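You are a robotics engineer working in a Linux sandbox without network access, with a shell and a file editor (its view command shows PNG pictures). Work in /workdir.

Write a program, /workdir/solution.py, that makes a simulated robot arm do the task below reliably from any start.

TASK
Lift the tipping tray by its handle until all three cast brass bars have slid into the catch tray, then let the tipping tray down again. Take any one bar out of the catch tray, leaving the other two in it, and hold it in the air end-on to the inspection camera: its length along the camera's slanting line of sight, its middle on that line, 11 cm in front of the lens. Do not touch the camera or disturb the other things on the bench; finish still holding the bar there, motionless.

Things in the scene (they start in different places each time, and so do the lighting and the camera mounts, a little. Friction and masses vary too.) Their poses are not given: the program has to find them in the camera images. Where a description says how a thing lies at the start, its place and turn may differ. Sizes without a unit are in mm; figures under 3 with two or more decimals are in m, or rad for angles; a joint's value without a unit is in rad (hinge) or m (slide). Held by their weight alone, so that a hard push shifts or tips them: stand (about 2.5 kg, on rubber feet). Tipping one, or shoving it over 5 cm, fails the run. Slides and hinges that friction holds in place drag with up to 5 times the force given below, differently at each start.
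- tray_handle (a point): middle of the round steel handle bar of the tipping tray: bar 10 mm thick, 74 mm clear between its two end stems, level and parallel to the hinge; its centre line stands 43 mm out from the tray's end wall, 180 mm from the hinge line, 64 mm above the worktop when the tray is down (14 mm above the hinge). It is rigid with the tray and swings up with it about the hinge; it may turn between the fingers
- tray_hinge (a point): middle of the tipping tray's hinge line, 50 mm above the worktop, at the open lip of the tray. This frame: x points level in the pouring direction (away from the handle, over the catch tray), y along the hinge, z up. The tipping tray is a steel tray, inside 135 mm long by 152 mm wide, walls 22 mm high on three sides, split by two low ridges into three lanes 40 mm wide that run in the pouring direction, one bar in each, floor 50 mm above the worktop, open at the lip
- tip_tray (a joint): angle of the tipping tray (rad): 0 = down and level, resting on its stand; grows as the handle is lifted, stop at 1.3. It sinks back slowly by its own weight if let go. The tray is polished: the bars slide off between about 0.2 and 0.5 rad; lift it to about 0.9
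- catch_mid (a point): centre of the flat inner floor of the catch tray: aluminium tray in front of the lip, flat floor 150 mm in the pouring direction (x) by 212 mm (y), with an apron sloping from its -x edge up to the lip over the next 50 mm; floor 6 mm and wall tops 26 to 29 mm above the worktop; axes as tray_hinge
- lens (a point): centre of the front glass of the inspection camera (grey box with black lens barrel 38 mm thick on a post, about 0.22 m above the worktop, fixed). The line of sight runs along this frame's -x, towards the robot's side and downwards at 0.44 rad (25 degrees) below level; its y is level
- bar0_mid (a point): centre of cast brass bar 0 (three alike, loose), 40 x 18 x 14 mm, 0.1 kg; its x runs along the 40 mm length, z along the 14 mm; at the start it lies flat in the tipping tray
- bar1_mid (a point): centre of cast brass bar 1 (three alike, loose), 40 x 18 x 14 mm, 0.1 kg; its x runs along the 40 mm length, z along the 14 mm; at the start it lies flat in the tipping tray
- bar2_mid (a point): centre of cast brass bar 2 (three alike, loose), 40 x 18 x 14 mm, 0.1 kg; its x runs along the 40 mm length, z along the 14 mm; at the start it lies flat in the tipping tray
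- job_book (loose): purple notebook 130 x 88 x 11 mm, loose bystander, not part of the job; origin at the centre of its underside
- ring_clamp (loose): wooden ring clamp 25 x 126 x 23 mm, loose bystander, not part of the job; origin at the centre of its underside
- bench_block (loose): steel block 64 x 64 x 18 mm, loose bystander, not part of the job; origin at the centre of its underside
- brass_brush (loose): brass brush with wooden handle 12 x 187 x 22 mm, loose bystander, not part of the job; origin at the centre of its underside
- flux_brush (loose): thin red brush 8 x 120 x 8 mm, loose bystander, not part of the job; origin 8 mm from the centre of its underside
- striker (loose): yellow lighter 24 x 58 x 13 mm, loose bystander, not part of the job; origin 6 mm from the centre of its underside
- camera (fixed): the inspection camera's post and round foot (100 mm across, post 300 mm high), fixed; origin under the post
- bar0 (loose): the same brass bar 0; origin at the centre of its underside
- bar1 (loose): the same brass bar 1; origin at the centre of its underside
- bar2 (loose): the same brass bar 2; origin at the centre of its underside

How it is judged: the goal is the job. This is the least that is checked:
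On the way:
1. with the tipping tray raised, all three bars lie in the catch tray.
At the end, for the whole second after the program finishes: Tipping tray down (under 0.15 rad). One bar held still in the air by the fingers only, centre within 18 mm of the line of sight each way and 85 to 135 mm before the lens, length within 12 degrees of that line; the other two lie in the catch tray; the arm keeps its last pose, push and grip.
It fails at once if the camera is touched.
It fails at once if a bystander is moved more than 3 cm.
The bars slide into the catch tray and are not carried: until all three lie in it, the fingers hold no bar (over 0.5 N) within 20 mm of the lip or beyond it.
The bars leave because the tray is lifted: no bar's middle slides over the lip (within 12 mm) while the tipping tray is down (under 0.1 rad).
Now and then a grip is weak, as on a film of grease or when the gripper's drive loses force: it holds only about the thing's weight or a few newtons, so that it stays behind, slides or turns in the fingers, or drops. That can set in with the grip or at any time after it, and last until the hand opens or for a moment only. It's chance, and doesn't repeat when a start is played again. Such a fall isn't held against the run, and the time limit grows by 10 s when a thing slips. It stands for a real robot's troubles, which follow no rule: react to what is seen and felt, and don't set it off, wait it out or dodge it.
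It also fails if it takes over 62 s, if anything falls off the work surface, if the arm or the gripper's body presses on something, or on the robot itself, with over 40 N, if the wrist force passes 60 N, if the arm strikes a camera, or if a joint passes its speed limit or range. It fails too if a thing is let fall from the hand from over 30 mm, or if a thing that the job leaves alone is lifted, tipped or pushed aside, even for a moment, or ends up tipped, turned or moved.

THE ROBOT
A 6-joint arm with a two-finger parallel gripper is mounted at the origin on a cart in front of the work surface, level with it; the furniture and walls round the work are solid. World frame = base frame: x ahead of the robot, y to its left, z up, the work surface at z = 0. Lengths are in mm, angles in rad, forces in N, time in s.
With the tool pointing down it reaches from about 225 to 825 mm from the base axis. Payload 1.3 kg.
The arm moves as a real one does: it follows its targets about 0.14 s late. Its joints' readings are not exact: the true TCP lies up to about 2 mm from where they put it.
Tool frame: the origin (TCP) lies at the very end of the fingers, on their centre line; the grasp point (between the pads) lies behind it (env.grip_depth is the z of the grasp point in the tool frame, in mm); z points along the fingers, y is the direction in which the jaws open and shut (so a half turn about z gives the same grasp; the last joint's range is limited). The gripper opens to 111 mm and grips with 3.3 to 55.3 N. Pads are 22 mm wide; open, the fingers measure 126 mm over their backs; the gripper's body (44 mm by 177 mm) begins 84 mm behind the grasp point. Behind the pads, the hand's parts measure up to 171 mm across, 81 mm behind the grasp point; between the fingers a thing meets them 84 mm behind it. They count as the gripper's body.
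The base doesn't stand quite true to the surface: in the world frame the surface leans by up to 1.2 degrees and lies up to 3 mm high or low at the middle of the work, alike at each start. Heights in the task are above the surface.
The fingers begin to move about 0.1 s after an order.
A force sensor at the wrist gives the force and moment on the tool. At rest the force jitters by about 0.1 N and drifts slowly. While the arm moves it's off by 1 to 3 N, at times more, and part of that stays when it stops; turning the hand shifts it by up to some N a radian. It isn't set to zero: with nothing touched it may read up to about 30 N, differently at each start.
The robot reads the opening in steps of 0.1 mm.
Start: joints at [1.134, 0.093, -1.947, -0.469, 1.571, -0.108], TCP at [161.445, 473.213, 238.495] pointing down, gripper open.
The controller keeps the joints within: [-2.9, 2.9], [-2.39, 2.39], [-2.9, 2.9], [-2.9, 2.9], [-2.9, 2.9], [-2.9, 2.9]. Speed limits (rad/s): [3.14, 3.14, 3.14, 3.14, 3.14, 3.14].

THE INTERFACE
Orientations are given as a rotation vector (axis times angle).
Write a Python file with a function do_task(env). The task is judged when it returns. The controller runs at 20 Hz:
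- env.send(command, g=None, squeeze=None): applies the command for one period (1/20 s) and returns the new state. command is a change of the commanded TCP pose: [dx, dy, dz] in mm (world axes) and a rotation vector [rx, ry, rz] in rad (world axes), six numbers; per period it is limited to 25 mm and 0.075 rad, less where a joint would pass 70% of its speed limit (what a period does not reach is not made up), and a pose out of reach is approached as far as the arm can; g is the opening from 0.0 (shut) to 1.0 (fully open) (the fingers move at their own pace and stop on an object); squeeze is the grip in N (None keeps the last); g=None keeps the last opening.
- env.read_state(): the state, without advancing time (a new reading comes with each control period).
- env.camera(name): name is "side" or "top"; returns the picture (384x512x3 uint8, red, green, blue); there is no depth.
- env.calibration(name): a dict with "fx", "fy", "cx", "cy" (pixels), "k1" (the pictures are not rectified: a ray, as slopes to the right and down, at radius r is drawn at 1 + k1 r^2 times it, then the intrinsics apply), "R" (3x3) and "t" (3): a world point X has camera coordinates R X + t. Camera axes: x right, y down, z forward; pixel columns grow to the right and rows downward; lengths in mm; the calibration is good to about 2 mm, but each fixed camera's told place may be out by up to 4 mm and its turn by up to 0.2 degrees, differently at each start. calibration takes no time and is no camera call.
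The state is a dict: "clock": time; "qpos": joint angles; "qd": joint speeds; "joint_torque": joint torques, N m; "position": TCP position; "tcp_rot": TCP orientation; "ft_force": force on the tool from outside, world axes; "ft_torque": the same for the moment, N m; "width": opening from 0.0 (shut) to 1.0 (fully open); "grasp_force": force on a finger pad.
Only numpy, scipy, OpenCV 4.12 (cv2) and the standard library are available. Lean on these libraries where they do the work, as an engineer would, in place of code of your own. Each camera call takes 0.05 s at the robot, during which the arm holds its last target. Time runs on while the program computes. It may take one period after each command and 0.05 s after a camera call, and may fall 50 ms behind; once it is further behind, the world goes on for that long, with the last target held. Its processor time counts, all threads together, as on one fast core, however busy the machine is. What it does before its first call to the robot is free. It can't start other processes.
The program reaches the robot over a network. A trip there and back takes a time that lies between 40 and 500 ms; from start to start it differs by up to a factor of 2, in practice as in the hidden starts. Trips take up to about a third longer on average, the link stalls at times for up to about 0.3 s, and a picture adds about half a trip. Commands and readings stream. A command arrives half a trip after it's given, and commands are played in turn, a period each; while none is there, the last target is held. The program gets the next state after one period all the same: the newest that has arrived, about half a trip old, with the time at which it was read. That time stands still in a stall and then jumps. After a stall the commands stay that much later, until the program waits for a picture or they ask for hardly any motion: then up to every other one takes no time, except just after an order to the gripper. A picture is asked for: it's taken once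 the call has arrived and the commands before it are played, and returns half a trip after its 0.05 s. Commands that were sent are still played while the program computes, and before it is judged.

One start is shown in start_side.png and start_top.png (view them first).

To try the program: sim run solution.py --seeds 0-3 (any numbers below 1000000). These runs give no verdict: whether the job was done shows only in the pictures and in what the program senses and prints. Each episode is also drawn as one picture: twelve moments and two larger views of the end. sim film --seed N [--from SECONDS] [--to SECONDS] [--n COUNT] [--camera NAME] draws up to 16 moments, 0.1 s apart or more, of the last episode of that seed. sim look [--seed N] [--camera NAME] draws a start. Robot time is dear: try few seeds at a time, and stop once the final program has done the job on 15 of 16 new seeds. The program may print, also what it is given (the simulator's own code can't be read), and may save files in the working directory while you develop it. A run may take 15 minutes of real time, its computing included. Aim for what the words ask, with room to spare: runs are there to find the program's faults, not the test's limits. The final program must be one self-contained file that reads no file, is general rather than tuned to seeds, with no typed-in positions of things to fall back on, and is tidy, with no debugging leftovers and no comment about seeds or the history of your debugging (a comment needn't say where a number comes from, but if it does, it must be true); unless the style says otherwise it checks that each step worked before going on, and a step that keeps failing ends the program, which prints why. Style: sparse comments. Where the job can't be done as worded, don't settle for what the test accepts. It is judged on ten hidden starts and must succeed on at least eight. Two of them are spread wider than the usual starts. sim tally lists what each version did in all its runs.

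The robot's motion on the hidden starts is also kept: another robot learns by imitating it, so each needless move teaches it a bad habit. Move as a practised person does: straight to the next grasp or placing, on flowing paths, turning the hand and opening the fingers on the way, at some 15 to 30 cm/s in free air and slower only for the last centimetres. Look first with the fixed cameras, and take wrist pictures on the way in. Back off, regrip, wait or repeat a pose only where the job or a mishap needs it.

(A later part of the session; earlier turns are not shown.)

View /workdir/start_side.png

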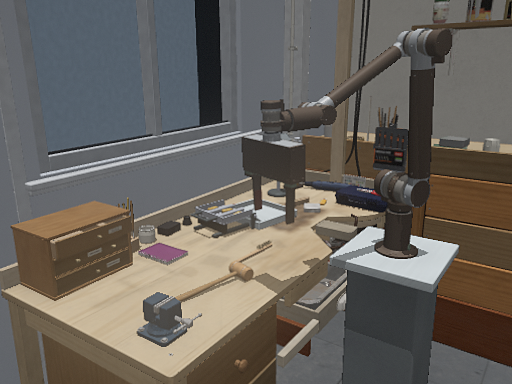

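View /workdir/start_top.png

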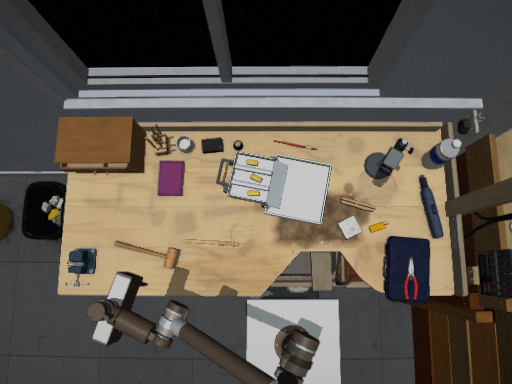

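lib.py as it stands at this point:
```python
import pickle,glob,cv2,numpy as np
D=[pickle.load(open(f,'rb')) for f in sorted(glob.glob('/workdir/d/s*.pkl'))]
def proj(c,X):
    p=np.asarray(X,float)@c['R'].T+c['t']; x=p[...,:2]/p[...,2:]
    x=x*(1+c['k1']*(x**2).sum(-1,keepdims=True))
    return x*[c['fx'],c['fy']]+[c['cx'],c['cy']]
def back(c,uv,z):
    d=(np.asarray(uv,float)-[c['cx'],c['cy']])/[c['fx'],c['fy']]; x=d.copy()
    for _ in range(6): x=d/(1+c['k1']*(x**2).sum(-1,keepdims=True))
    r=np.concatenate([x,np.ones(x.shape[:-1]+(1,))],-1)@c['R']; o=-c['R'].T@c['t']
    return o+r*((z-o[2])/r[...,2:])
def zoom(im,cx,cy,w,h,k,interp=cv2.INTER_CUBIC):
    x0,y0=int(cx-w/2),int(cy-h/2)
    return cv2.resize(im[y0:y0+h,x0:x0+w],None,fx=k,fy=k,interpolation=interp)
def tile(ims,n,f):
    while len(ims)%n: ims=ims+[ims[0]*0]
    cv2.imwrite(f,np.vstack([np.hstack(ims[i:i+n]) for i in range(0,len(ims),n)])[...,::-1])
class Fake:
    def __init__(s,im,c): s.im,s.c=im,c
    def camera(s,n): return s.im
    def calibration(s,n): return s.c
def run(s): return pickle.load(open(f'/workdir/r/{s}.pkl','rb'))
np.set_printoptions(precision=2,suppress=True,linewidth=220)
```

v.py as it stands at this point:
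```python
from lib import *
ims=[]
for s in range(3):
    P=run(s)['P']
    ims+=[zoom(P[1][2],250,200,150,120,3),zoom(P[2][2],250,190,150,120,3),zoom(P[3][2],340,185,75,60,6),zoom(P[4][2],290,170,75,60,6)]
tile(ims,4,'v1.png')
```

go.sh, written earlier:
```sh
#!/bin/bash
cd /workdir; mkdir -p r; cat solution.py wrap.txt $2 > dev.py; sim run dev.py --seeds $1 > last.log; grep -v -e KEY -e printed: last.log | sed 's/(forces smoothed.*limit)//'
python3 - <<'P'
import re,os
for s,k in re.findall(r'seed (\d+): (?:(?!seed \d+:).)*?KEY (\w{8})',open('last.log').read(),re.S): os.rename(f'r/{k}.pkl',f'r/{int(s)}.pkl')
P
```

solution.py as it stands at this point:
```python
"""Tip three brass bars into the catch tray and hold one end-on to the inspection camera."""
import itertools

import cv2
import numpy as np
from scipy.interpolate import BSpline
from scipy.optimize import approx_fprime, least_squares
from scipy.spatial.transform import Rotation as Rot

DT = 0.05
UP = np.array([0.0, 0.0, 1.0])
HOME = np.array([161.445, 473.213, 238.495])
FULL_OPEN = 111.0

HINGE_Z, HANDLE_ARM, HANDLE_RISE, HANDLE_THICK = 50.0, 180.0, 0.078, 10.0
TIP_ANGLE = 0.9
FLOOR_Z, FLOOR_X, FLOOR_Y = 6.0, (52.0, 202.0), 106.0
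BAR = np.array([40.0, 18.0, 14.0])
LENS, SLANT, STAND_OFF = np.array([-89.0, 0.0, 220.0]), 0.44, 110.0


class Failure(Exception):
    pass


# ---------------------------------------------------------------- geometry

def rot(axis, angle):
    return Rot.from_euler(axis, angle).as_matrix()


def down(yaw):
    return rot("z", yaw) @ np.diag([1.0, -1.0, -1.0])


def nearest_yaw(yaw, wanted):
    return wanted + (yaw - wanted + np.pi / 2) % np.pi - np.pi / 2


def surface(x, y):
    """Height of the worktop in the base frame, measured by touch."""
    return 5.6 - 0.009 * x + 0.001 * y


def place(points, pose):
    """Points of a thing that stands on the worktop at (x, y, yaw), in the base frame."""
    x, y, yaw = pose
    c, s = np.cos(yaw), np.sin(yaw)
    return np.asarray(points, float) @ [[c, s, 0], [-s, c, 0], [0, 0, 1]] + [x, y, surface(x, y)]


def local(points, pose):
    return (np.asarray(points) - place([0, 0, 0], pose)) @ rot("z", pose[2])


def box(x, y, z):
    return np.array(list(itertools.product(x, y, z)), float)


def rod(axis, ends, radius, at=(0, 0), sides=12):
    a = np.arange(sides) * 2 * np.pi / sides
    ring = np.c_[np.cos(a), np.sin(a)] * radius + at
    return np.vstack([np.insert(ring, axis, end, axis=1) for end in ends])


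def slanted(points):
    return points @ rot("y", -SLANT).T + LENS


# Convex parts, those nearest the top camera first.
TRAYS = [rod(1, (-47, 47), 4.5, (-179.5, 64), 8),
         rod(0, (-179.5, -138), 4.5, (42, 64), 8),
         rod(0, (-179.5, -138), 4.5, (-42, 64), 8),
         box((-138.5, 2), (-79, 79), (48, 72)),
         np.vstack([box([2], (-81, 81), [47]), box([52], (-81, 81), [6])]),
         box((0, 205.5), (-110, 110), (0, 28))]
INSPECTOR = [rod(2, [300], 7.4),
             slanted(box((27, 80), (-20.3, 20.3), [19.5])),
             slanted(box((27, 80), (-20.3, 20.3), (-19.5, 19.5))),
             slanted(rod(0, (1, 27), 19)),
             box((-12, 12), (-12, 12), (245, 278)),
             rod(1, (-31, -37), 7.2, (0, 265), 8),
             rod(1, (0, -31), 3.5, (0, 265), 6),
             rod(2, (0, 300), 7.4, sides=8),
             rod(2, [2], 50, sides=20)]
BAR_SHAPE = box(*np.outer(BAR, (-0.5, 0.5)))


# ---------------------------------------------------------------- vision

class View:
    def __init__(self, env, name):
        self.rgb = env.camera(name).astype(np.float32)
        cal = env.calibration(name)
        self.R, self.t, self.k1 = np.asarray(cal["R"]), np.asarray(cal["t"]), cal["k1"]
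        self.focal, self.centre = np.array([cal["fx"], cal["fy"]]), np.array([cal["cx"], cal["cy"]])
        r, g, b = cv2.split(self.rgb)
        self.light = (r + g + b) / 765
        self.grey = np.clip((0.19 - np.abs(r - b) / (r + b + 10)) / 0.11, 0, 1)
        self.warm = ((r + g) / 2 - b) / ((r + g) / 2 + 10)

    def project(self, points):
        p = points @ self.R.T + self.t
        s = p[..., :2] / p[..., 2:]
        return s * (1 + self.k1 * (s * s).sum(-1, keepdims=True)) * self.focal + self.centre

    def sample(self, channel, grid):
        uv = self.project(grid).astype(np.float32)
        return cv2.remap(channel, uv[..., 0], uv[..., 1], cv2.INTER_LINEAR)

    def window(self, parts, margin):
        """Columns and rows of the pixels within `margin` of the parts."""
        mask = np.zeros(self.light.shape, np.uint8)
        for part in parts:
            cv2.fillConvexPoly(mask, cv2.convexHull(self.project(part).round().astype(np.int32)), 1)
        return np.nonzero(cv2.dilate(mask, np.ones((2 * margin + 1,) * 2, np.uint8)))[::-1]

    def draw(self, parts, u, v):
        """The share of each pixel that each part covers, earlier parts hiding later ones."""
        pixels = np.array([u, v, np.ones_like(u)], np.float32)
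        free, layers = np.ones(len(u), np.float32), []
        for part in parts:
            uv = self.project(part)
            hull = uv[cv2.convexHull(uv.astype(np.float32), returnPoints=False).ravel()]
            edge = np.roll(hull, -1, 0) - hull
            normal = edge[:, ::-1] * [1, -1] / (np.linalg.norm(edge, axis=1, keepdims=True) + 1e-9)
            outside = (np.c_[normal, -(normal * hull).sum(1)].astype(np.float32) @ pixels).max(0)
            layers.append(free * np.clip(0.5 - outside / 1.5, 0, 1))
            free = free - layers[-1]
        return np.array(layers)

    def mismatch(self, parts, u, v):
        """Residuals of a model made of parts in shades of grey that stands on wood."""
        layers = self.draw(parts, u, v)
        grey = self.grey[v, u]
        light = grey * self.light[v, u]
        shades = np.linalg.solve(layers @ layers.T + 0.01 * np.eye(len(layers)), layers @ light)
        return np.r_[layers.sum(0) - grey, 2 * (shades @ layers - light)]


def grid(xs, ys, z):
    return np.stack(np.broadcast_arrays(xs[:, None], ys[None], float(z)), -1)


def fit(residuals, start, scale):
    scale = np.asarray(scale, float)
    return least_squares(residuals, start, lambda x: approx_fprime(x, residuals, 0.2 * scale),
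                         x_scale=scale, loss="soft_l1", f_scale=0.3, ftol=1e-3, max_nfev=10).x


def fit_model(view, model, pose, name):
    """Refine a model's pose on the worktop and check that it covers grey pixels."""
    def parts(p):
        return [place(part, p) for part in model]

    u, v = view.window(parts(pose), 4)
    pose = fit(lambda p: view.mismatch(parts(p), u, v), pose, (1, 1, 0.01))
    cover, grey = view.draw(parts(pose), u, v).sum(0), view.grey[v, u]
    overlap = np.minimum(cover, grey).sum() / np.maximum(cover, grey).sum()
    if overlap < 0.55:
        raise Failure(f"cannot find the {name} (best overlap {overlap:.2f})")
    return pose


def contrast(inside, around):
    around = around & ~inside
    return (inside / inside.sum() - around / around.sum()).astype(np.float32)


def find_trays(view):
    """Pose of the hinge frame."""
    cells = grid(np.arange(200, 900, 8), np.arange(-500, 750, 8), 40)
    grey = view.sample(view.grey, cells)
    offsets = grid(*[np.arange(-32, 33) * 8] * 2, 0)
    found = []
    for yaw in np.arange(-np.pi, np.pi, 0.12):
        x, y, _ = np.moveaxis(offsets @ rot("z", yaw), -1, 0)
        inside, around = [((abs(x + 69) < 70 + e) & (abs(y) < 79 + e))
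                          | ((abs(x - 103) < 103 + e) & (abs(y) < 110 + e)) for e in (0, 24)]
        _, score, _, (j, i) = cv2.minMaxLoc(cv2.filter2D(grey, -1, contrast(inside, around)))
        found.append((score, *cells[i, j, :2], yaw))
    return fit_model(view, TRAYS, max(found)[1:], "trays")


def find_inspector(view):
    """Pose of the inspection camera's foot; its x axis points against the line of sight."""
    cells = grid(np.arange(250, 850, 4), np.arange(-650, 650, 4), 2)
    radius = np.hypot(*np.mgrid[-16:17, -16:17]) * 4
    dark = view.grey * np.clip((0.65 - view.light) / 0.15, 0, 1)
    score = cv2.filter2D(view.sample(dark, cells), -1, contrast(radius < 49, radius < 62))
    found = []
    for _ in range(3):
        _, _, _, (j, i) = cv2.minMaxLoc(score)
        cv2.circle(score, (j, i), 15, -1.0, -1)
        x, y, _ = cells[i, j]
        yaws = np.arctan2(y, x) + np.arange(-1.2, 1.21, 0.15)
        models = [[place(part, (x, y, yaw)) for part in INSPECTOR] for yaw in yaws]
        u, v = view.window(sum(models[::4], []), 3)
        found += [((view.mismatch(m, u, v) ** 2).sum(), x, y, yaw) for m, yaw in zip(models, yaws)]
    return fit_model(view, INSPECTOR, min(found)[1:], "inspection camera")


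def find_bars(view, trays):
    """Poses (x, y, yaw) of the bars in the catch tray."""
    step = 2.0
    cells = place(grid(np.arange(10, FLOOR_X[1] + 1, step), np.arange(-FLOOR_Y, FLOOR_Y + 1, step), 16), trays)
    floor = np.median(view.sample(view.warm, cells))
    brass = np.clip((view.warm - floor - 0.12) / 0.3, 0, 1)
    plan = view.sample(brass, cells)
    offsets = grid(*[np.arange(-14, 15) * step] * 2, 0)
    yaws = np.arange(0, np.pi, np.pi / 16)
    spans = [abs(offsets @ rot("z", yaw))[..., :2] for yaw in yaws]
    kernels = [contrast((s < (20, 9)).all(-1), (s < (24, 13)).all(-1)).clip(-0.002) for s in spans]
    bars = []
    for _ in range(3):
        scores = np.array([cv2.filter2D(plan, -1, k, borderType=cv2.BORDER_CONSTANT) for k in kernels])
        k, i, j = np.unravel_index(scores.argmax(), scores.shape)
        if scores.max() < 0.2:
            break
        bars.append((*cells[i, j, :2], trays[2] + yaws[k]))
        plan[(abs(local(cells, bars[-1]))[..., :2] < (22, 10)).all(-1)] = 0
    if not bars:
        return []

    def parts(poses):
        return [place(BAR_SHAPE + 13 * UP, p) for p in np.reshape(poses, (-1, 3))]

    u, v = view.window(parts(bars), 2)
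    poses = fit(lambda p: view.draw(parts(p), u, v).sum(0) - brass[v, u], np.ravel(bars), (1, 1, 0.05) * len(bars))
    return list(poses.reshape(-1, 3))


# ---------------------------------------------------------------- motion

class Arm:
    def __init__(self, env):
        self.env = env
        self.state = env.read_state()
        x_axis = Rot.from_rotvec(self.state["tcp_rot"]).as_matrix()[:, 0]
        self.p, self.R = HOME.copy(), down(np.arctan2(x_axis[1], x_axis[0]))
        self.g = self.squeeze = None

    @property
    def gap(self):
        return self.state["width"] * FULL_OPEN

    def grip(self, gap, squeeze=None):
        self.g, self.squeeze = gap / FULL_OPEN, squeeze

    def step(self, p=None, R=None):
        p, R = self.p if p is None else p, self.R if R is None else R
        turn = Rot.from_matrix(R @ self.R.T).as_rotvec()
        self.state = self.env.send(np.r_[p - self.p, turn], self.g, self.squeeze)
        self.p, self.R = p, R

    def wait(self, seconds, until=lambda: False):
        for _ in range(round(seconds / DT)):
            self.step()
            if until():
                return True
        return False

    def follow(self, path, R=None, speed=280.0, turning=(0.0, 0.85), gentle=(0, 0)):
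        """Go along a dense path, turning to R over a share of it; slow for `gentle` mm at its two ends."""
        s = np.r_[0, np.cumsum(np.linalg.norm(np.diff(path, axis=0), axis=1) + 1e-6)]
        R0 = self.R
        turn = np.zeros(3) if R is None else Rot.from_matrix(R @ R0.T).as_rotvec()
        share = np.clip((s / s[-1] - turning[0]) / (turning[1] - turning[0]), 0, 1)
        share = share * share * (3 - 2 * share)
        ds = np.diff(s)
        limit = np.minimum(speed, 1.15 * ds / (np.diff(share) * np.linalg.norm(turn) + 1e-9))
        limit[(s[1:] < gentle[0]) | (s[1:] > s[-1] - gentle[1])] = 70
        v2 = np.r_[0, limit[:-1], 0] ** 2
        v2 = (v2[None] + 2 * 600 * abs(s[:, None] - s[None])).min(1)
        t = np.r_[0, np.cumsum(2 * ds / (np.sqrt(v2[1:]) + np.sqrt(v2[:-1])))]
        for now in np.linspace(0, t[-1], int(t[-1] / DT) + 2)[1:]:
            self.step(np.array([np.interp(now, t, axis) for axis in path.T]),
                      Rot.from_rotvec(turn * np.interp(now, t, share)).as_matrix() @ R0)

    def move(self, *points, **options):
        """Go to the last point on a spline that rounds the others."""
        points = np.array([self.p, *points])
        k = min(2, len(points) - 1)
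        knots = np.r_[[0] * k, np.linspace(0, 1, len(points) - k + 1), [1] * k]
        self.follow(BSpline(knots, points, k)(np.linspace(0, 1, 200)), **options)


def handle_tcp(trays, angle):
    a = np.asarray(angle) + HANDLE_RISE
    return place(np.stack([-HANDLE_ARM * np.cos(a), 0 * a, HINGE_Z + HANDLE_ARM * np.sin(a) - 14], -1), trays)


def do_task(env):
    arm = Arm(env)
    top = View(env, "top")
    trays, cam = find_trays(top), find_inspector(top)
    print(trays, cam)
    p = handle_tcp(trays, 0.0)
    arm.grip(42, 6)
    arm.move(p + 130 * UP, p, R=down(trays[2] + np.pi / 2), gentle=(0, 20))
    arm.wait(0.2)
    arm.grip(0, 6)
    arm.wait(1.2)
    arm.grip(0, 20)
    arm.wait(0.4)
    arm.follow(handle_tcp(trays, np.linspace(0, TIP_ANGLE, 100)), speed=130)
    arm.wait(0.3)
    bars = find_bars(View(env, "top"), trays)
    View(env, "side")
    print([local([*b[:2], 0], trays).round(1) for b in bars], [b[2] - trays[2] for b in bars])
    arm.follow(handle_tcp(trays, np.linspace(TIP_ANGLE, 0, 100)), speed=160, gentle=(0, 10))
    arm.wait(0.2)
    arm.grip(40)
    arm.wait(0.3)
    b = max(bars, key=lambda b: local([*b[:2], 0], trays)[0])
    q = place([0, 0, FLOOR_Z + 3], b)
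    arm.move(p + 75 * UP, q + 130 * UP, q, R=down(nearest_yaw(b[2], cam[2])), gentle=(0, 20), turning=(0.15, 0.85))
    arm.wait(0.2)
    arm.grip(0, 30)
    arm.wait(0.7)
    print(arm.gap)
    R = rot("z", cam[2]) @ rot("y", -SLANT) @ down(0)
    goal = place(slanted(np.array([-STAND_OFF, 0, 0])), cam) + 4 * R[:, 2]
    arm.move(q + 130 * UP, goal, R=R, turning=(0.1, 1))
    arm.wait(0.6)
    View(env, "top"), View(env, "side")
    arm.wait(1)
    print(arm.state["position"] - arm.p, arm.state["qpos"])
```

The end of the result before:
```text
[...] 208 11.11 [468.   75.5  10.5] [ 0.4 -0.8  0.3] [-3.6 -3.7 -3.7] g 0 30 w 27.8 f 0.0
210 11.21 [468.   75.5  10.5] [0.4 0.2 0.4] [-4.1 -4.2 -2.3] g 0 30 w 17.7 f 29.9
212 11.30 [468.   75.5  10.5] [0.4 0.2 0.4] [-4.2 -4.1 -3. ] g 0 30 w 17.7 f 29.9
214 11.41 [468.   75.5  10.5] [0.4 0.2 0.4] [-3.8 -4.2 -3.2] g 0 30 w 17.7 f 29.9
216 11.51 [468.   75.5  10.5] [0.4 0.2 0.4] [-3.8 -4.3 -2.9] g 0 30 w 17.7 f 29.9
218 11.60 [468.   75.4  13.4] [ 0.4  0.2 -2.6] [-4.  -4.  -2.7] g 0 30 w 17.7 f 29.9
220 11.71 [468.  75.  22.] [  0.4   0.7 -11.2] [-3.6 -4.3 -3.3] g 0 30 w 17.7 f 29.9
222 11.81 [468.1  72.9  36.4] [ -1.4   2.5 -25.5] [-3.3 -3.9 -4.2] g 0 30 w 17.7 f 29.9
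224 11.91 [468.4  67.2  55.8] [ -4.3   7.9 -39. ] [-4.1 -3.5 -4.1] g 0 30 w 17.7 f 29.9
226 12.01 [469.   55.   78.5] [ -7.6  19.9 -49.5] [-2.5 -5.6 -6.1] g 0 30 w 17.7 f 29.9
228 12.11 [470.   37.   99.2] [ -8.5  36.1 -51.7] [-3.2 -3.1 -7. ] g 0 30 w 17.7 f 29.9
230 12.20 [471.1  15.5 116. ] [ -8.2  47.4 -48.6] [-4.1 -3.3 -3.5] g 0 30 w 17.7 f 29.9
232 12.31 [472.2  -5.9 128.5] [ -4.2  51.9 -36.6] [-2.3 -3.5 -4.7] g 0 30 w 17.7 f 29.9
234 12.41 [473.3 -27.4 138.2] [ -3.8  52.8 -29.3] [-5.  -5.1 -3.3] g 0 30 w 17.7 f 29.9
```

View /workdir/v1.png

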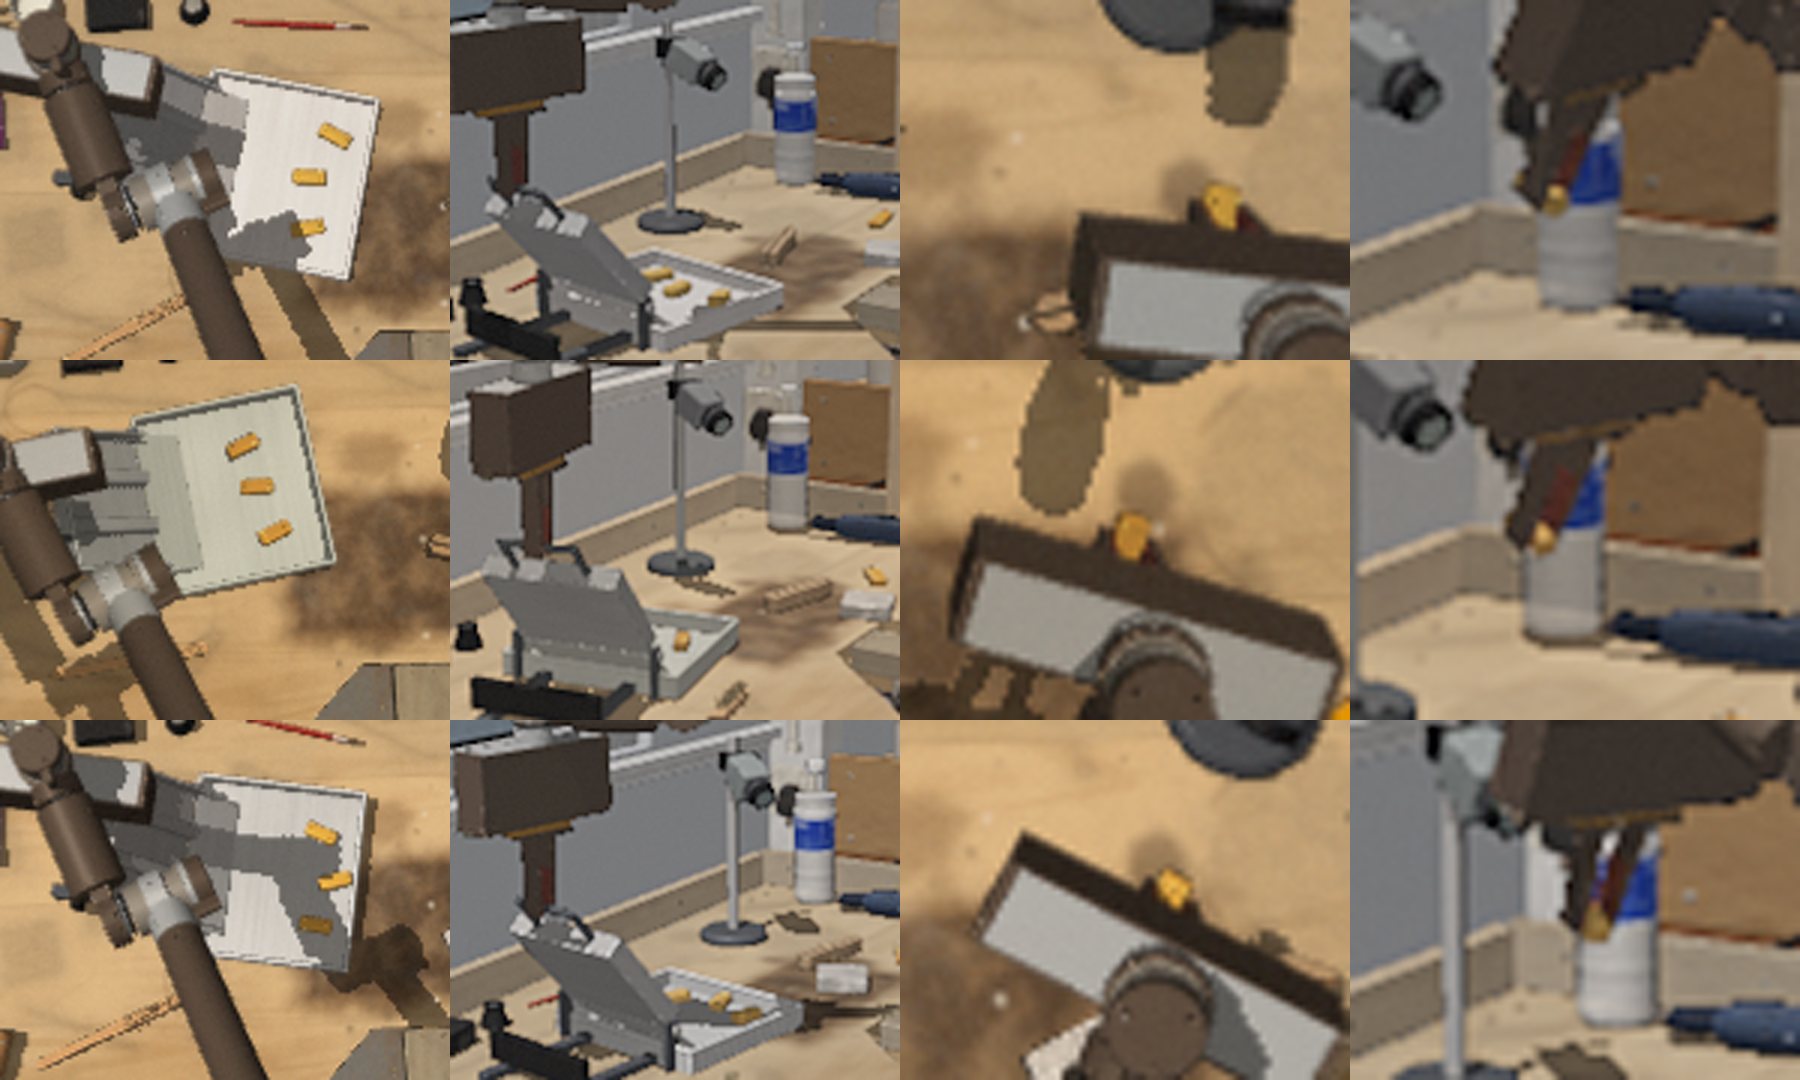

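```bash
cd /workdir; python3 - <<'E'
s=open('solution.py').read()
s=s[:s.index('def find_bars(')]
s=s.replace('''    def __init__(self, env, name):
        self.rgb''','''    def __init__(self, env, name, shift=np.zeros(3)):
        self.rgb''').replace('''        self.R, self.t, self.k1 = np.asarray(cal["R"]), np.asarray(cal["t"]), cal["k1"]
''','''        self.R, self.k1 = np.asarray(cal["R"]), cal["k1"]
        self.t = cal["t"] - self.R @ shift
''')
s=s.replace("from scipy.spatial.transform","from scipy.spatial.distance import cdist\nfrom scipy.spatial.transform")
s=s.replace('''class Failure(Exception):
    pass
''','''class Failure(Exception):
    """The job cannot go on."""


class Mishap(Exception):
    """A step went wrong and may be tried again."""
''')
s=s.replace("TIP_ANGLE = 0.9\n","HANDLE_DEPTH, TIP_ANGLE, STEEP_ANGLE = 19.0, 0.9, 1.1\n")
s=s.replace("FULL_OPEN = 111.0\n","FULL_OPEN, FINGER_WIDE, FINGER_THICK = 111.0, 22.0, 7.5\n")
s=s.replace("LENS, SLANT,","TIP_CLEARANCE, BAR_SQUEEZE = 2.5, 35.0\nLENS, SLANT,")
s+='''def find_bars(view, before, trays, xs, ys):
    """Poses (x, y, yaw) of up to three bars that have come into a region of the hinge frame since `before`."""
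    step = 2.0
    cells = place(grid(np.arange(*xs, step), np.arange(*ys, step), 14), trays)
    brass = np.clip((view.warm - np.maximum(before.warm, 0.22) - 0.08) / 0.16, 0, 1)
    plan = view.sample(brass, cells)
    offsets = grid(*[np.arange(-14, 15) * step] * 2, 0)
    yaws = np.arange(0, np.pi, np.pi / 12)
    spans = [abs(offsets @ rot("z", yaw))[..., :2] for yaw in yaws]
    kernels = [contrast((s < (20, 9)).all(-1), (s < (24, 13)).all(-1)).clip(-0.002) for s in spans]
    bars = []
    for _ in range(3):
        scores = np.array([cv2.filter2D(plan, -1, k, borderType=cv2.BORDER_CONSTANT) for k in kernels])
        if scores.max() < 0.3:
            break
        k, i, j = np.unravel_index(scores.argmax(), scores.shape)
        bars.append((*cells[i, j, :2], trays[2] + yaws[k]))
        plan[(abs(local(cells, bars[-1]))[..., :2] < (22, 10)).all(-1)] = 0
    if not bars:
        return []
    lifts = [(ground(bar, trays) + BAR[2] / 2) * UP for bar in bars]

    def parts(poses):
        return [place(BAR_SHAPE + lift, p) for lift, p in zip(lifts, np.reshape(poses, (-1, 3)))]

    u, v = view.window(parts(bars), 2)
    poses = fit(lambda p: view.draw(parts(p), u, v).sum(0) - brass[v, u], np.ravel(bars), (1, 1, 0.05) * len(bars))
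    return list(poses.reshape(-1, 3))


# ---------------------------------------------------------------- planning

def in_catch_tray(bar, trays):
    x, y, _ = local(place([0, 0, 0], bar), trays)
    return 25 < x < FLOOR_X[1] and abs(y) < FLOOR_Y


def ground(bar, trays):
    return FLOOR_Z if in_catch_tray(bar, trays) else 0.0


def handle_tcp(trays, angle):
    a = np.asarray(angle, float) + HANDLE_RISE
    z = HINGE_Z + HANDLE_ARM * np.sin(a) - HANDLE_DEPTH
    return place(np.stack([-HANDLE_ARM * np.cos(a), 0 * a, z], -1), trays)


def box_distance(points, half):
    """Signed distance in the plane from a rectangle about the origin."""
    d = abs(points[..., :2]) - half
    return np.linalg.norm(d.clip(0), axis=-1) + d.max(-1).clip(None, 0)


def finger_room(bar, gap, others, trays):
    """Room between the open fingers and the other bars, the catch tray's walls and its apron."""
    sides = np.outer((-1, 1), (gap / 2, gap / 2 + FINGER_THICK)).ravel()
    points = place(box(np.linspace(-0.5, 0.5, 5) * FINGER_WIDE, sides, [0]), bar)
    floor = box_distance(local(points, trays) - [np.mean(FLOOR_X), 0, 0], (np.ptp(FLOOR_X) / 2, FLOOR_Y))
    room = [-floor if in_catch_tray(bar, trays) else floor - 4]
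    room += [box_distance(local(points, other), BAR[:2] / 2) for other in others]
    return np.min(room)


def camera_room(poses, inspector):
    """Least distance between the hand and the inspection camera, both taken as sets of balls."""
    hand = np.vstack([box([0], np.linspace(-70, 70, 7), (-115, -145, -175)),
                      box([0], [0], (0, -30, -60, -210, -245, -280))])
    head = slanted(box(np.linspace(15, 95, 5), [0], [0]))
    stand = place(np.vstack([head, box([0], [0], np.arange(0, 301, 25)), [0, -25, 265]]), inspector)
    radii = np.r_[[28] * len(head), [14] * (len(stand) - len(head))] + 32
    return (cdist(np.vstack([hand @ R.T + p for p, R in poses]), stand) - radii).min()


def spline(*points):
    """A dense path from the first point to the last that rounds those between."""
    k = min(2, len(points) - 1)
    knots = np.r_[[0] * k, np.linspace(0, 1, len(points) - k + 1), [1] * k]
    return BSpline(knots, np.array(points), k)(np.linspace(0, 1, 200))


def trajectory(path, R0, R1, speed=280.0, turning=(0.0, 0.85), landing=(0, 70)):
    """One pose per period. The hand turns over the share `turning`; `landing` is the last (mm, mm/s)."""
    ds = np.linalg.norm(np.diff(path, axis=0), axis=1) + 1e-3
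    s = np.r_[0, np.cumsum(ds)]
    turn = Rot.from_matrix(R1 @ R0.T).as_rotvec()
    share = np.clip((s / s[-1] - turning[0]) / (turning[1] - turning[0]), 0, 1)
    share = share * share * (3 - 2 * share)
    limit = np.minimum(speed, 1.25 * ds / (np.diff(share) * np.linalg.norm(turn) + 1e-9))
    limit = np.where(s[1:] > s[-1] - landing[0], np.minimum(limit, landing[1]), limit)
    v = np.sqrt((np.r_[0, limit[:-1], 0] ** 2 + 2 * ACCELERATION * abs(s[:, None] - s)).min(1))
    t = np.r_[0, np.cumsum(2 * ds / (v[1:] + v[:-1]))]
    ticks = np.linspace(0, t[-1], int(t[-1] / DT) + 2)[1:]
    points = np.column_stack([np.interp(ticks, t, axis) for axis in path.T])
    return list(zip(points, Rot.from_rotvec(np.outer(np.interp(ticks, t, share), turn)).as_matrix() @ R0))


# ---------------------------------------------------------------- the arm

class Arm:
    """Keeps the commanded pose (p, R) and the newest state."""

    def __init__(self, env):
        self.env = env
        self.state = env.read_state()
        x_axis = self.rotation[:, 0]
        self.p, self.R = HOME.copy(), down(np.arctan2(x_axis[1], x_axis[0]))
        self.opening = self.squeeze = None

    @property
    def position(self):
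        return np.asarray(self.state["position"])

    @property
    def rotation(self):
        return Rot.from_rotvec(self.state["tcp_rot"]).as_matrix()

    @property
    def force(self):
        return np.asarray(self.state["ft_force"])

    @property
    def gap(self):
        return self.state["width"] * FULL_OPEN

    def grip(self, gap, squeeze=None):
        self.opening, self.squeeze = gap / FULL_OPEN, squeeze or self.squeeze

    def step(self, p, R):
        turn = Rot.from_matrix(R @ self.R.T).as_rotvec()
        self.state = self.env.send(np.r_[p - self.p, turn], self.opening, self.squeeze)
        self.p, self.R = p, R

    def wait(self, seconds, until=lambda: False):
        for _ in range(round(seconds / DT)):
            if until():
                return True
            self.step(self.p, self.R)
        return until()

    def settle(self, within):
        return self.wait(1.5, lambda: np.linalg.norm(self.position - self.p) < within)

    def run(self, poses, stop=lambda: False):
        """Play the poses; on `stop`, brake along the path and return False."""
        for i, pose in enumerate(poses):
            self.step(*pose)
            if stop():
                if i + 1 < len(poses):
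                    self.step((self.p + poses[i + 1][0]) / 2, self.R)
                return False
        return True

    def plan(self, *points, R=None, **options):
        return trajectory(spline(self.p, *points), self.R, self.R if R is None else R, **options)

    def move(self, *points, **options):
        self.run(self.plan(*points, **options))

    def land(self, poses, limit):
        """Play poses that end in a descent. If the hand meets something, rest there and return False."""
        forces = []

        def blocked():
            forces.append(self.force[2])
            return forces[-1] - np.median(forces[-30:]) > limit

        if self.run(poses, blocked) and not (self.wait(1.5, lambda: blocked() or self.position[2] - self.p[2] < 4)
                                             and blocked()):
            return True
        self.step(np.r_[self.p[:2], min(self.position[2] + 1, self.p[2] + 24)], self.R)
        return False

    def close(self, squeeze):
        """Shut the fingers and return the gap at which they stop."""
        self.grip(0, squeeze)
        gaps = []

        def stopped():
            gaps.append(self.gap)
            pressing = self.state["grasp_force"] > 0.5 and len(gaps) > 2 and gaps[-2] - gaps[-1] < 0.5
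            return pressing or self.gap < 3

        self.wait(0.2)
        self.wait(1.5, stopped)
        return self.gap

    def release(self, gap):
        held = min(self.gap, gap - 4)
        self.grip(gap)
        self.wait(1.5, lambda: self.gap > held + 2)


# ---------------------------------------------------------------- the job

class Job:
    def __init__(self, env):
        self.env, self.arm = env, Arm(env)
        self.empty = View(env, "top")
        self.trays, self.inspector = find_trays(self.empty), find_inspector(self.empty)
        self.shift = np.zeros(3)
        self.backdrop = None

    def run(self):
        bars = self.tip_out()
        for _ in range(5):
            try:
                return self.present(self.pick(bars))
            except Mishap as mishap:
                print(f"{mishap}; looking for the bars again")
                bars = self.search()
        raise Failure("no bar stayed in the fingers")

    def look(self):
        return View(self.env, "top", self.shift)

    def caught(self, view):
        bars = find_bars(view, self.empty, self.trays, (10, FLOOR_X[1] + 4), (-FLOOR_Y - 4, FLOOR_Y + 4))
        return [bar for bar in bars if in_catch_tray(bar, self.trays)]

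    def step_aside(self):
        """Lift the hand out of the top camera's view of the catch tray and the bench beyond it."""
        arm = self.arm
        aside = place([-110, 0, 170], self.trays)
        rise = np.r_[arm.p[:2], max(arm.p[2], 170)]
        arm.move(rise, aside, R=down(self.trays[2] + np.pi / 2), turning=(0.15, 1))
        arm.settle(10)

    def tip_out(self):
        """Tip the tray, let it down, and return the three bars in the catch tray."""
        for _ in range(5):
            try:
                self.take_handle()
                self.swing(0, TIP_ANGLE)
            except Mishap as mishap:
                print(f"{mishap}; taking the handle again")
                self.leave_handle()
                continue
            self.arm.wait(0.15)
            self.backdrop = View(self.env, "side")
            bars = self.caught(self.look())
            try:
                angle = TIP_ANGLE
                if len(bars) < 3:
                    angle = self.swing(angle, STEEP_ANGLE)
                    self.arm.wait(0.6)
                    bars = self.caught(self.look())
                self.let_down(angle)
            except Mishap as mishap:
                print(f"{mishap}; the tray sinks by itself")
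                self.leave_handle()
            if len(bars) < 3:
                self.step_aside()
                bars = self.caught(self.look())
            if len(bars) == 3:
                return bars
        raise Failure("could not tip all three bars into the catch tray")

    def take_handle(self):
        arm = self.arm
        goal = handle_tcp(self.trays, 0)
        arm.grip(42)
        above = goal + min(130, arm.p[2] - goal[2]) * UP
        if not arm.land(arm.plan(above, goal, R=down(self.trays[2] + np.pi / 2), landing=(22, 80)), 12):
            raise Mishap("the fingers met something above the handle")
        if abs(arm.close(8) - HANDLE_THICK) > 4 and not arm.wait(0.5, lambda: abs(arm.gap - HANDLE_THICK) < 4):
            raise Mishap(f"the fingers shut to {arm.gap:.1f} mm, not on the handle")
        # The arm yields as the fingers centre on the handle, which shows the top camera's error that way.
        along = rot("z", self.trays[2])[:, 0]
        error = along * ((arm.position - goal) @ along)
        self.trays, self.inspector, self.shift = self.trays + error, self.inspector + error, self.shift + error
        print("DBG shift", self.shift.round(1), arm.gap)
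        arm.grip(0, 22)
        arm.step(goal + error, arm.R)

    def swing(self, start, end, **options):
        arm = self.arm
        speed = 125 if end > start else 150
        poses = trajectory(handle_tcp(self.trays, np.linspace(start, end, 100)), arm.R, arm.R, speed, **options)
        rest = arm.force

        def lost():
            return arm.gap < HANDLE_THICK - 3 or np.linalg.norm(arm.force - rest) > 35

        if lost() or not arm.run(poses, lost):
            raise Mishap("the handle slipped out" if arm.gap < HANDLE_THICK - 3 else "the tray jammed")
        return end

    def let_down(self, angle):
        # The handle rolls a few mm towards the fingertips, and a light grip lets it slide back at the stop.
        self.arm.grip(0, 10)
        self.swing(angle, 0.035, landing=(12, 70))
        self.arm.settle(10)
        self.arm.release(36)

    def leave_handle(self):
        """Open the hand and hover over the place to which the handle sinks."""
        arm = self.arm
        arm.release(42)
        hover = handle_tcp(self.trays, 0) + 55 * UP
        height = max(arm.p[2], hover[2])
        arm.move(np.r_[arm.p[:2], height + 15], np.r_[hover[:2], height + 15], hover, speed=150)

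    def choose(self, bars):
        """The bar to take, with the hand's yaw, and the opening: one outside the catch tray, else the freest."""
        strays = [bar for bar in bars if not in_catch_tray(bar, self.trays)]
        if len(strays) > 1:
            raise Failure("more than one bar lies outside the catch tray")
        options = []
        for bar in strays or bars:
            others = [other for other in bars if other is not bar]
            yaw = nearest_yaw(bar[2], self.inspector[2])
            clear = camera_room([(place([0, 0, z], bar), down(yaw)) for z in (10, 60, 110)], self.inspector)
            ends = local(place(BAR_SHAPE, bar), self.trays)
            leaning = not strays and ends[:, 0].min() < FLOOR_X[0] - 2
            for gap in (38, 34, 30, 26):
                room = min(finger_room(bar, gap, others, self.trays) + 2, (gap - BAR[1]) / 2)
                score = room - 6 * leaning - 0.3 * max(0, 50 - clear) - abs(yaw - self.inspector[2])
                if clear > 5:
                    options.append((score, *bar[:2], yaw, gap))
        if not options:
            raise Failure("the bar lies too close to the inspection camera to be taken")
        _, *bar, gap = max(options)
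        print("DBG bars", [np.r_[local(place([0, 0, 0], b), self.trays)[:2], b[2] - self.trays[2]].round(1) for b in bars], np.round(max(options), 1))
        return np.array(bar), gap

    def pick(self, bars):
        """Grasp a bar across its middle and return where its centre is in the tool frame."""
        arm = self.arm
        bar, gap = self.choose(bars)
        base = place([0, 0, ground(bar, self.trays)], bar)
        goal = base + TIP_CLEARANCE * UP
        careful = not in_catch_tray(bar, self.trays)
        arm.grip(gap)
        height = max(arm.p[2], 135)
        arm.land(arm.plan(np.r_[arm.p[:2], height], np.r_[goal[:2], height], goal, R=down(bar[2]),
                          turning=(0.12, 0.85), landing=(32, 25) if careful else (22, 80)), 8)
        width = arm.close(BAR_SQUEEZE)
        print("DBG width", width, (arm.position - goal).round(1))
        if not BAR[2] - 2 < width < BAR[1] + 2:
            arm.release(max(gap, width + 6))
            raise Mishap(f"the fingers shut to {width:.1f} mm, not across one bar")
        self.width, self.place = width, bar
        tall = BAR[2] if width > BAR[1:].mean() else BAR[1]
        return np.array([0, 0, TIP_CLEARANCE - tall / 2])

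    def dropped(self):
        return self.arm.gap < self.width - 2.5

    def present(self, centre):
        arm = self.arm
        facing = rot("z", self.inspector[2])
        R = facing @ rot("y", -SLANT) @ down(0)
        goal = place(slanted(np.array([-STAND_OFF, 0, 0])), self.inspector) - R @ centre
        rise = np.r_[arm.p[:2], 140]
        plans = [arm.plan(rise, *via, goal, R=R, turning=(0.1, 0.95))
                 for via in [[]] + [[(rise + goal) / 2 - back * facing[:, 0]] for back in (40, 80, 120)]]
        rooms = [min(camera_room(poses[::2], self.inspector), 40) for poses in plans]
        print("DBG rooms", np.round(rooms))
        if arm.run(plans[np.argmax(rooms)], self.dropped):
            arm.wait(1.5, lambda: self.dropped() or np.linalg.norm(arm.position - goal) < 2)
        if self.dropped():
            raise Mishap("the bar fell out of the fingers")
        View(self.env, "side"), self.look()
        arm.wait(0.1)
        if self.dropped():
            raise Mishap("the bar fell out of the fingers")

    def search(self):
        self.arm.grip(38)
        self.step_aside()
        view = self.look()
        bars = self.caught(view)
        if len(bars) < 3:
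            bars = find_bars(view, self.empty, self.trays, (0, 640), (-320, 320))
        if len(bars) < 3:
            raise Failure(f"only {len(bars)} bars can be seen")
        return bars


def do_task(env):
    try:
        Job(env).run()
    except Failure as failure:
        print(f"Stopped: {failure}")
'''
s=s.replace("DT = 0.05\n","DT, ACCELERATION = 0.05, 600.0\n")
open('solution.py','w').write(s)
E
cat > v.py <<'E'
from lib import *
import solution as S,time
for d in D:
    v=S.View(Fake(d['top'],d['ctop']),''); a=S.find_trays(v)
    w=v.sample(v.warm,S.place(S.grid(np.arange(-130,0,2),np.arange(-70,70,2),60),a)); wood=v.sample(v.warm,S.place(S.grid(np.arange(220,400,2),np.arange(-70,70,2),0),a))
    print(np.percentile(w[w>.4],[30,50,90]),np.percentile(wood,[5,50,95]))
E
python3 v.py; ./go.sh 3-8
```

```text
[0.56 0.6  0.62] [0.31 0.34 0.36]
[0.58 0.62 0.65] [0.35 0.37 0.4 ]
[0.56 0.61 0.64] [0.11 0.35 0.38]
[0.56 0.6  0.62] [0.29 0.33 0.35]
[0.56 0.6  0.62] [0.04 0.35 0.38]
[0.55 0.6  0.62] [0.29 0.36 0.4 ]
[0.49 0.52 0.53] [0.26 0.3  0.33]
[0.56 0.59 0.61] [0.32 0.34 0.37]
[0.56 0.62 0.64] [0.31 0.37 0.42]
[0.55 0.6  0.62] [-0.01  0.32  0.38]
[0.55 0.59 0.61] [0.31 0.34 0.37]
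[0.55 0.61 0.64] [0.09 0.34 0.36]
seed 3: ran (14.18 s, 0.21 s of it while the program computed)
  peaks : {'wrist_N': 7.72, 'joint_speed': 0.56}
    DBG shift [-0.1  3.8  0. ] 9.617602591792656
    DBG bars [array([ 1.53e+02, -4.50e+00,  1.00e-01]), array([164.9, -54.6,   2.7]), array([166.7,  49.3,  -0.2])] [  8.7 492.2  44.3  -1.7  38. ]
    DBG width 17.728833693304534 [0.3 0.1 0.3]
    DBG rooms [40 40 40 40]
seed 4: ran (14.2 s, 0.21 s of it while the program computed)
  peaks : {'wrist_N': 9.23, 'joint_speed': 0.53}
    DBG shift [0.2 1.2 0. ] 9.617602591792656
    DBG bars [array([121.6,  -3.8,   0. ]), array([ 1.36e+02, -5.59e+01, -1.00e-01]), array([117.3,  57.6,  -0.2])] [  8.8 497.8 -12.3  -1.7  38. ]
    DBG width 17.728833693304534 [ 0.6 -0.7  0.6]
    DBG rooms [40 40 40 40]
seed 5: ran (13.52 s, 0.2 s of it while the program computed)
  peaks : {'wrist_N': 7.69, 'joint_speed': 0.54}
    DBG shift [0.1 1.4 0. ] 9.617602591792656
    DBG bars [array([1.385e+02, 5.470e+01, 1.000e-01]), array([180. ,  -0. ,   0.6]), array([150.5, -61. ,   0.3])] [  9.1 471.3  35.5  -1.4  38. ]
    DBG width 17.728833693304534 [0.5 0.2 0.5]
    DBG rooms [40 40 40 40]
seed 6: ran (18.98 s, 0.2 s of it while the program computed)
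  peaks : {'wrist_N': 8.41, 'joint_speed': 0.42}
    DBG shift [0.1 2.3 0. ] 9.617602591792656
    DBG bars [array([141.7,  55.6,   0.3]), array([173.3,   1.2,   0.6]), array([148.1, -58.7,   0.5])] [  9.2 405.2 -27.6  -1.1  38. ]
    DBG width 17.728833693304534 [ 0.4 -0.5  0.4]
    DBG rooms [40 40 40 40]
    the bar fell out of the fingers; looking for the bars again
    DBG bars [array([142.6,  56.2,   0.3]), array([173.5,   1.2,   0.6]), array([147.8, -61.3,   0.5])] [  9.2 402.6 -27.2  -1.1  38. ]
    DBG width 17.728833693304534 [-0.  -0.3  0. ]
    DBG rooms [40 40 40 40]
seed 7: ran (19.05 s, 0.13 s of it while the program computed)
  peaks : {'wrist_N': 8.1, 'joint_speed': 0.54}
    DBG shift [0. 0. 0.] 9.617602591792656
    DBG bars [array([146.9,  53. ,   2.9]), array([131.3,  -3.4,   0.2]), array([141.3, -55.1,   0.4])] [  8.8 436.1  -3.9  -1.2  38. ]
    DBG width 17.728833693304534 [ 0.3 -1.   0.4]
    DBG rooms [40 40 40 40]
    the bar fell out of the fingers; looking for the bars again
    DBG bars [array([146.8,  53. ,   2.9]), array([131.3,  -3.4,   0.2]), array([141.1, -58.1,   0.5])] [  8.8 433.1  -3.4  -1.2  38. ]
    DBG width 17.728833693304534 [ 0.3 -1.8  0.4]
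    DBG rooms [40 40 40 40]
seed 8: ran (13.79 s, 0.14 s of it while the program computed)
  peaks : {'wrist_N': 8.45, 'joint_speed': 0.43}
    DBG shift [-0.2  1.4  0. ] 9.617602591792656
    DBG bars [array([169. ,   0.2,   2.6]), array([169.2,  54. ,   0.5]), array([151.5, -57. ,   0.5])] [  9.4 457.2 -42.5  -0.9  38. ]
    DBG width 17.728833693304534 [0.5 0.8 0.2]
    DBG rooms [40 40 40 40]
seed 3 drawn, picture: /workdir/pics/film_24_3.png
seed 4 drawn, picture: /workdir/pics/film_24_4.png
seed 5 drawn, picture: /workdir/pics/film_24_5.png
seed 6 drawn, picture: /workdir/pics/film_24_6.png
seed 7 drawn, picture: /workdir/pics/film_24_7.png
seed 8 drawn, picture: /workdir/pics/film_24_8.png
6 run
```

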